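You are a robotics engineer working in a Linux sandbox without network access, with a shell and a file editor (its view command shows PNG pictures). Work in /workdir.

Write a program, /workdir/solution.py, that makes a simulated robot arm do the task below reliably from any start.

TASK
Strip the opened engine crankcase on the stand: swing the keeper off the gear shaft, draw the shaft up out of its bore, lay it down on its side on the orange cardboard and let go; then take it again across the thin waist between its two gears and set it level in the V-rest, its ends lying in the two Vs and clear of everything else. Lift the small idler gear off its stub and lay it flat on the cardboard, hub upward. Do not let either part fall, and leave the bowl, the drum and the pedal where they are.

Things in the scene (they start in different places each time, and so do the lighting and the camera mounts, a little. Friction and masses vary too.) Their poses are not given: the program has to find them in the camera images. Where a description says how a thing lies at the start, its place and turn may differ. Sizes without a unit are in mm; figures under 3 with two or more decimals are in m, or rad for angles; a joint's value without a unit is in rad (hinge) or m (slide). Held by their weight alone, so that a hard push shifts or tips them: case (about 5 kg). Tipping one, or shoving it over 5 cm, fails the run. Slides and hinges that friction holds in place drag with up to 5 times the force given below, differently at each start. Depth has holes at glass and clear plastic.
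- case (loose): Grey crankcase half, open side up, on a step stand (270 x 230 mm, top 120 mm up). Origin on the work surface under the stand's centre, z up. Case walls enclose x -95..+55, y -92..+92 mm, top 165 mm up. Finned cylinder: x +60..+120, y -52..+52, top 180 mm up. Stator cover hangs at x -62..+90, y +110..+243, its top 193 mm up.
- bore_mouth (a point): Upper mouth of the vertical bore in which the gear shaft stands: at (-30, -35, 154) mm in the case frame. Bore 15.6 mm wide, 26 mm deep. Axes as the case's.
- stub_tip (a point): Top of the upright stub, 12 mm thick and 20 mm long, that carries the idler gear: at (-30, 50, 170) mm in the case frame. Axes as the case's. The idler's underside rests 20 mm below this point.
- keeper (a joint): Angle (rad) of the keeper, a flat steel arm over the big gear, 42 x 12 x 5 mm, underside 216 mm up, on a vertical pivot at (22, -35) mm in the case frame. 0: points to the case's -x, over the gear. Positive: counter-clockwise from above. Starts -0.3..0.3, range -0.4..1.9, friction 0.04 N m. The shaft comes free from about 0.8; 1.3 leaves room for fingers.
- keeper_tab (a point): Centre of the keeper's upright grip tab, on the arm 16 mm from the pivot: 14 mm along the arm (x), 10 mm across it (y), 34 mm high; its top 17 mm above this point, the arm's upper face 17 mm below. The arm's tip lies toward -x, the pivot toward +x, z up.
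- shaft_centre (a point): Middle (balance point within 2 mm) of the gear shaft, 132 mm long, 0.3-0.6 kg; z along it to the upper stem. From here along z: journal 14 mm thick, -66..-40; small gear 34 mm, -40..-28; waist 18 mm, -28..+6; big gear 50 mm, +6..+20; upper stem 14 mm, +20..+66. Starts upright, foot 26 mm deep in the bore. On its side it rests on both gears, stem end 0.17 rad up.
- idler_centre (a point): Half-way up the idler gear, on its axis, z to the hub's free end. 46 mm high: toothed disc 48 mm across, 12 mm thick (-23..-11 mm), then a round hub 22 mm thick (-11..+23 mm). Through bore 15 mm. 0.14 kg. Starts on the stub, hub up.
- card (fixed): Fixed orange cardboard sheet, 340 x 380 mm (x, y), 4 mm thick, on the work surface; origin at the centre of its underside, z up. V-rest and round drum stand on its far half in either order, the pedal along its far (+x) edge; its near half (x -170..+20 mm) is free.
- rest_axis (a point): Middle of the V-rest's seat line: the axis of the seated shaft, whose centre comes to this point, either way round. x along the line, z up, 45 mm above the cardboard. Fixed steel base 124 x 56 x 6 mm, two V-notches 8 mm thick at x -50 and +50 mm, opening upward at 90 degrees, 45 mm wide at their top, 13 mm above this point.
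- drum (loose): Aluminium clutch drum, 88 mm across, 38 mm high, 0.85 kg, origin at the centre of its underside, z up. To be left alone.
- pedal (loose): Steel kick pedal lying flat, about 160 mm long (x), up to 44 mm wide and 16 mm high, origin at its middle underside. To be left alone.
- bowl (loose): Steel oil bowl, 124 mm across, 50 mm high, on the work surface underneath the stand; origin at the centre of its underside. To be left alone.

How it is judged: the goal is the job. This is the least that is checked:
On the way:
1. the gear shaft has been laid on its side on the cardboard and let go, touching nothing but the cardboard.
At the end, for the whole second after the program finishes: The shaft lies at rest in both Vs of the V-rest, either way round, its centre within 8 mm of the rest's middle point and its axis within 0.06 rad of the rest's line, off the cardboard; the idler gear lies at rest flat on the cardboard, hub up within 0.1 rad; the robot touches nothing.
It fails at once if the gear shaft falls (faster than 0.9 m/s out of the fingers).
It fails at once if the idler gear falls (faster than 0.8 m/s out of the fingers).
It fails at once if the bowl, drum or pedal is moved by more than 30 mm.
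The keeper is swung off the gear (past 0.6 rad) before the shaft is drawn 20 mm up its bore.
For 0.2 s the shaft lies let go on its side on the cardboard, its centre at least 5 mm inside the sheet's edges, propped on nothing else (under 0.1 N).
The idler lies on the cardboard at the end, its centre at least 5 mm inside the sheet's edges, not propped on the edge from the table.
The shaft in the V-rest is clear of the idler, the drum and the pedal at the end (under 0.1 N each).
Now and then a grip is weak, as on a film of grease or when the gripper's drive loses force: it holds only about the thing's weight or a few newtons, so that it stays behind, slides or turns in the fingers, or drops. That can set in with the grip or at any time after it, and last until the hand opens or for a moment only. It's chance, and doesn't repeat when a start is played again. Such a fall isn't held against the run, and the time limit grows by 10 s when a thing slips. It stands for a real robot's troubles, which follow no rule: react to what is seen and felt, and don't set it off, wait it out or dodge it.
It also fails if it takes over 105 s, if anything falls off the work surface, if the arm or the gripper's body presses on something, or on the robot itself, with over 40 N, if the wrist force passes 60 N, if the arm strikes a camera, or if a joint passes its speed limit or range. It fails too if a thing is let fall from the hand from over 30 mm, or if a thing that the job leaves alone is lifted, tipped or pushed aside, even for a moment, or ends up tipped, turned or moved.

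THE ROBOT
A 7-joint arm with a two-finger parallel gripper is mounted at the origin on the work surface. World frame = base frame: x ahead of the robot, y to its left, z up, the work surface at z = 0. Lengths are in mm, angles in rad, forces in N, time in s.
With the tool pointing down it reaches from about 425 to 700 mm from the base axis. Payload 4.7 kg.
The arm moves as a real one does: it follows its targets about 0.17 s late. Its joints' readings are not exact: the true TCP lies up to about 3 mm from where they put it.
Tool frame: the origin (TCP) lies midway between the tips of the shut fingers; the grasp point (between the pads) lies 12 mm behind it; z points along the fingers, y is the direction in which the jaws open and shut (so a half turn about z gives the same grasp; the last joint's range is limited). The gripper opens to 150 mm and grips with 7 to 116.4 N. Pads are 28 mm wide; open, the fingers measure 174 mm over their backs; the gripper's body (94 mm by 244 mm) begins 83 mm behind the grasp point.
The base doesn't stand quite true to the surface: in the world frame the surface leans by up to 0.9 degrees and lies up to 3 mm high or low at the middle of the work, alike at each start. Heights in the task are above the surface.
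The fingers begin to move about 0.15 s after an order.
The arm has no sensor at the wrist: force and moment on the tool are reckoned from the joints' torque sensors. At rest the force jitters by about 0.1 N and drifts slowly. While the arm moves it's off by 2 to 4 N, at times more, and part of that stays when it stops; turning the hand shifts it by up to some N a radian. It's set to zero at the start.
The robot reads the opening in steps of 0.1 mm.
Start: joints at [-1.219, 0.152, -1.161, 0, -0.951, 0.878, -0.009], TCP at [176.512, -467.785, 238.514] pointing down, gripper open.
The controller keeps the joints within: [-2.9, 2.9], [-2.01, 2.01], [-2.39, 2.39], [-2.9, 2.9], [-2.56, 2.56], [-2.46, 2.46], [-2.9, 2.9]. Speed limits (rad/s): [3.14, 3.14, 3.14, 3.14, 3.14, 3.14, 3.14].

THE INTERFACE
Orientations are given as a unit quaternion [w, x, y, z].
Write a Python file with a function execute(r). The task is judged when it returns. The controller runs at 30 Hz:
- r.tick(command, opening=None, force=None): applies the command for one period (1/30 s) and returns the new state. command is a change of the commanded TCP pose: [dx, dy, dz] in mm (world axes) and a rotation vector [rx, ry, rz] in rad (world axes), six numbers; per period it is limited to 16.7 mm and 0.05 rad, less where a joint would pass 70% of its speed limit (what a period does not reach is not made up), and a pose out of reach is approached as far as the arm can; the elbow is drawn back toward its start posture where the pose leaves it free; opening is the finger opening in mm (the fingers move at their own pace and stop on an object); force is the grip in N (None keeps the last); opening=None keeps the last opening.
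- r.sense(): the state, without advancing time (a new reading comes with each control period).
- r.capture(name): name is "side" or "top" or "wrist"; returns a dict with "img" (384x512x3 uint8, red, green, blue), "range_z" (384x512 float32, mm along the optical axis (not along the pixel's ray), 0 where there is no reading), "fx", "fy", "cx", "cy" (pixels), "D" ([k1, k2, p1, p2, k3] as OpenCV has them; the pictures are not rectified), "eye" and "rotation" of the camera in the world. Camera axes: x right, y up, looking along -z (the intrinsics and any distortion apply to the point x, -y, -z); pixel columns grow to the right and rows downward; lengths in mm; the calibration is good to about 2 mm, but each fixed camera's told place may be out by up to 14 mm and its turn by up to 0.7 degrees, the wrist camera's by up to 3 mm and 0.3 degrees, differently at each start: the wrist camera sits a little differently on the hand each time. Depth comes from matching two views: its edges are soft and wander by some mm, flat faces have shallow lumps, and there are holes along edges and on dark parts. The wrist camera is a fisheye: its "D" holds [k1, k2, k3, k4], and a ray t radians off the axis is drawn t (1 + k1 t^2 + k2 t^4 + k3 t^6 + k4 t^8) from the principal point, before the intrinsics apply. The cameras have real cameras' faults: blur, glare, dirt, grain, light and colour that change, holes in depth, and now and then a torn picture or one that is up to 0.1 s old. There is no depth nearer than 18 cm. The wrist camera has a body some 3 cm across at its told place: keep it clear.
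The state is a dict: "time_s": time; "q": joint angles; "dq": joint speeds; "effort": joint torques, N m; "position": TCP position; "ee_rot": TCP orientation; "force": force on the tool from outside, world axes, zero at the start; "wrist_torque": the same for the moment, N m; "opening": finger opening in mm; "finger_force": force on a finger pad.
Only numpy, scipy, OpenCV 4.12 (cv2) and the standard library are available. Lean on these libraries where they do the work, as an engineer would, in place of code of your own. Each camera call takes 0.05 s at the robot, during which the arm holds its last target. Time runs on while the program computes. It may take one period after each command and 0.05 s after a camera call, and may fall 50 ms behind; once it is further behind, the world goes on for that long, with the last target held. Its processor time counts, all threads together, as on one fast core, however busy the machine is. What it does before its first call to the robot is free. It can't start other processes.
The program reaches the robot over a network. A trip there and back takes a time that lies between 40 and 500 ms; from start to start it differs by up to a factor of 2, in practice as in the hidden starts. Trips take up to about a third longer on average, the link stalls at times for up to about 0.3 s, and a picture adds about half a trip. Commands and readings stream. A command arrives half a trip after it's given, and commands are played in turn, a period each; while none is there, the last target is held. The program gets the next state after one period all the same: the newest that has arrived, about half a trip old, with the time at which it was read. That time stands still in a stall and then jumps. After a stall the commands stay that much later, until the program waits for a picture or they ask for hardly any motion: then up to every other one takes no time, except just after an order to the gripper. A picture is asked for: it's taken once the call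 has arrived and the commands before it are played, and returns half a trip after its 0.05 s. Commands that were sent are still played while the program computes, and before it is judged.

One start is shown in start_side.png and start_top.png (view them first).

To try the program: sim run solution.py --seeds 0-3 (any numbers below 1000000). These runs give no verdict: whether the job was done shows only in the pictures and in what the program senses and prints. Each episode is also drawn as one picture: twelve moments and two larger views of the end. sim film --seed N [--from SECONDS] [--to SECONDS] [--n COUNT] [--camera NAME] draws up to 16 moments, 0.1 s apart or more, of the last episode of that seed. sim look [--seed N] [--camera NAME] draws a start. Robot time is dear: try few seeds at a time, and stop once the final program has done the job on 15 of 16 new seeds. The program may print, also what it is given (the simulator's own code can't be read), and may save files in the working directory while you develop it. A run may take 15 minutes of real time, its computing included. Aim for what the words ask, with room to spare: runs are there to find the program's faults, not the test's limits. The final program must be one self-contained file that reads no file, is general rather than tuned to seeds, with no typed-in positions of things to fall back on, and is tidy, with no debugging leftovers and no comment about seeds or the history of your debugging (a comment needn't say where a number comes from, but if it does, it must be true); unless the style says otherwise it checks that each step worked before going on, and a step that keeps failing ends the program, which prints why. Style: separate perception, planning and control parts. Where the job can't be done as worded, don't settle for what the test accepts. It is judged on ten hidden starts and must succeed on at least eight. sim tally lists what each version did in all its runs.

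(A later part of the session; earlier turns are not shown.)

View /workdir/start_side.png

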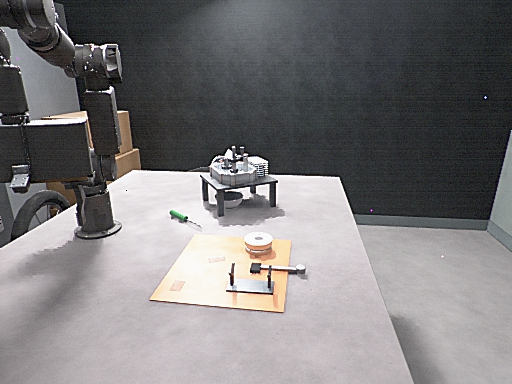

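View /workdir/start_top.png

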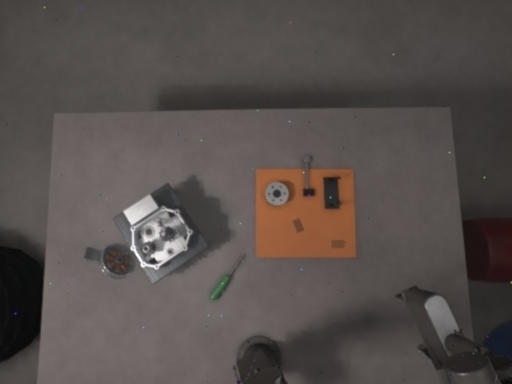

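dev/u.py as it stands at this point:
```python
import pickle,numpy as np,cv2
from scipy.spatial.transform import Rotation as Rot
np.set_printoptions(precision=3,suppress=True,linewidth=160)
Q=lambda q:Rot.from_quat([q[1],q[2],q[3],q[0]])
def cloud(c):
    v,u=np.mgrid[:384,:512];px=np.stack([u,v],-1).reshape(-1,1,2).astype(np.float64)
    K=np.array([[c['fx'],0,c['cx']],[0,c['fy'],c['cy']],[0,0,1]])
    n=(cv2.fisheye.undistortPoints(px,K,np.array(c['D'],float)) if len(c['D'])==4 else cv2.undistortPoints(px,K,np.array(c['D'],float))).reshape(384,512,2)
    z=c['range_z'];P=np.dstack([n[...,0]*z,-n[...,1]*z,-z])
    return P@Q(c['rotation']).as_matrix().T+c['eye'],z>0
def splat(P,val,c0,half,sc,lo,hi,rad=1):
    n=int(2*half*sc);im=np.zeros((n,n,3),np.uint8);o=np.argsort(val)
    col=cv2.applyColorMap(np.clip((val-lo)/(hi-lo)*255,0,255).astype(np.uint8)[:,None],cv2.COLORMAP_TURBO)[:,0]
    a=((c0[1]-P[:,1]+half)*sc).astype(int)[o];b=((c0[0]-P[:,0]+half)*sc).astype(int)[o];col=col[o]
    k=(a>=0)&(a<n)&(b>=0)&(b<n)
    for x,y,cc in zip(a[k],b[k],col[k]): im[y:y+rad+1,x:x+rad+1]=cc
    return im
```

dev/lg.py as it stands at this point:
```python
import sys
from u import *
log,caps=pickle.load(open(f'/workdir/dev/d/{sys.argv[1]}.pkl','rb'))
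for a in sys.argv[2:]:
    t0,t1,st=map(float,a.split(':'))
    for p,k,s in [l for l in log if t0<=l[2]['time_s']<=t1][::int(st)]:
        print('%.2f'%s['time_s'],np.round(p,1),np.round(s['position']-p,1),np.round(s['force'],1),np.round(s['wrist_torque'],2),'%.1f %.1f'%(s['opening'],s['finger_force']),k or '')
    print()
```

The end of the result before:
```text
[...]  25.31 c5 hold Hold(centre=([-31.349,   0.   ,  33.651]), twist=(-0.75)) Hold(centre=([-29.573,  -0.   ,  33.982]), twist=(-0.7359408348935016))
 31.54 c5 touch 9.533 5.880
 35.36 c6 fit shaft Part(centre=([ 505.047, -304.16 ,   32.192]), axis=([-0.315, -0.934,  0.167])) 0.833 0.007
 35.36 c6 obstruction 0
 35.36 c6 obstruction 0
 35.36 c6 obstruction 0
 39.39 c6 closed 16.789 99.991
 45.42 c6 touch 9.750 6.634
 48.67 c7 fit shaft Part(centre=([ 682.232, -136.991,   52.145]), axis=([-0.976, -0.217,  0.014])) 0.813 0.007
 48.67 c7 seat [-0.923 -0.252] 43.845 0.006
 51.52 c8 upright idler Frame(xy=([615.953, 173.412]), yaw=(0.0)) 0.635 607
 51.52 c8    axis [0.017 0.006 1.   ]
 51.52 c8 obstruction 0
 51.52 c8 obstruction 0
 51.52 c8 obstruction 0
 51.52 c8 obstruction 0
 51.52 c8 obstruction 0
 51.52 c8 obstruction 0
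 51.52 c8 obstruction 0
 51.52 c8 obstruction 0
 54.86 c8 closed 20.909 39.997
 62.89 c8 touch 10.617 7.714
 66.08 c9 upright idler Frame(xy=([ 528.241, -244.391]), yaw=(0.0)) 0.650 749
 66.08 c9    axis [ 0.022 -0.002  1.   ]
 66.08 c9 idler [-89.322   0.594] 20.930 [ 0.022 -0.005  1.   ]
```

```bash
cd /workdir && cat > dev/vw.py <<'E'
import sys
from u import *
ims=[]
for a in sys.argv[1:]:
    k,i=a.split(':');log,caps=pickle.load(open(f'/workdir/dev/d/{k}.pkl','rb'));c=caps[int(i)]
    z=c['range_z'];P,ok=cloud(c);h=P[...,2];hi=np.percentile(h[ok][h[ok]<290],99.9)
    d=cv2.applyColorMap(np.clip((h-(hi-150 if hi>150 else -10))/(150 if hi>150 else hi+10)*255,0,255).astype(np.uint8),cv2.COLORMAP_TURBO);d[z==0]=0
    ims.append(cv2.resize(np.hstack([c['img'][...,::-1][:220,60:450],d[:220,60:450]]),None,fx=2,fy=2,interpolation=cv2.INTER_NEAREST))
cv2.imwrite('/workdir/m.png',np.vstack(ims))
E
python3 dev/vw.py s5:4 s4:4 s3:4 s5:1; python3 dev/lg.py s4 9.4:12:5
```

View /workdir/m.png

```text
9.41 [624.6 128.  232.9] [0.1 0.8 0.2] [ 3.6 -2.7  4.4] [-0.7  -0.62 -0.17] 9.6 70.0 
9.57 [624.6 127.8 232.9] [0.1 1.  0.2] [ 3.4 -2.   5.1] [-0.38 -0.58 -0.19] 9.6 70.0 
9.74 [624.4 126.8 232.9] [0.3 1.9 0.2] [ 3.6 -2.1  5.3] [-0.41 -0.59 -0.3 ] 9.6 70.0 
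9.90 [624.1 124.8 232.9] [0.4 3.4 0.2] [ 3.6 -2.   5.9] [-0.41 -0.64 -0.3 ] 9.6 70.0 
10.06 [624.2 122.2 232.9] [0.1 4.6 0.2] [ 3.3 -0.2  3.8] [-0.2  -0.47 -0.23] 9.6 70.0 
10.24 [624.8 119.6 232.9] [-0.6  4.6  0.2] [3.5 0.2 4.4] [-0.07 -0.52 -0.26] 9.6 70.0 
10.41 [625.7 117.2 232.9] [-1.3  4.3  0.2] [ 2.5 -1.1  5.2] [-0.15 -0.44 -0.3 ] 9.6 70.0 
10.57 [627.  114.9 232.8] [-2.   3.8  0.2] [4.7 1.3 4.6] [ 0.24 -0.71 -0.32] 9.6 70.0 
10.73 [628.7 112.8 232.8] [-2.6  3.4  0.2] [4.4 0.6 4.1] [ 0.18 -0.56 -0.32] 9.6 70.0 
10.90 [630.6 111.2 232.8] [-2.9  2.7  0.2] [4.5 2.3 5. ] [ 0.54 -0.58 -0.33] 9.6 70.0 
11.07 [632.1 110.2 232.8] [-2.5  1.5  0.2] [6.1 1.1 5.8] [ 0.37 -0.67 -0.43] 9.6 70.1 
11.24 [632.8 109.8 232.7] [-1.4  0.4  0.2] [4.9 1.9 6.3] [ 0.55 -0.52 -0.38] 9.6 70.2 
11.40 [633.  109.7 232.7] [-0.3 -0.3  0.2] [5.6 2.5 6.5] [ 0.65 -0.55 -0.4 ] 9.6 70.2 
11.57 [633.  109.7 232.7] [ 0.3 -0.6  0.2] [5.9 2.2 6.1] [ 0.59 -0.61 -0.43] 9.6 70.2 
11.73 [633.  109.7 232.7] [ 0.4 -0.7  0.2] [6.7 2.3 5.8] [ 0.56 -0.7  -0.46] 9.6 70.2 
11.90 [633.  109.7 232.7] [-3.3 -1.2 -0.9] [5.8 1.1 3. ] [ 0.23 -0.88 -0.34] 26.5 0.0
```

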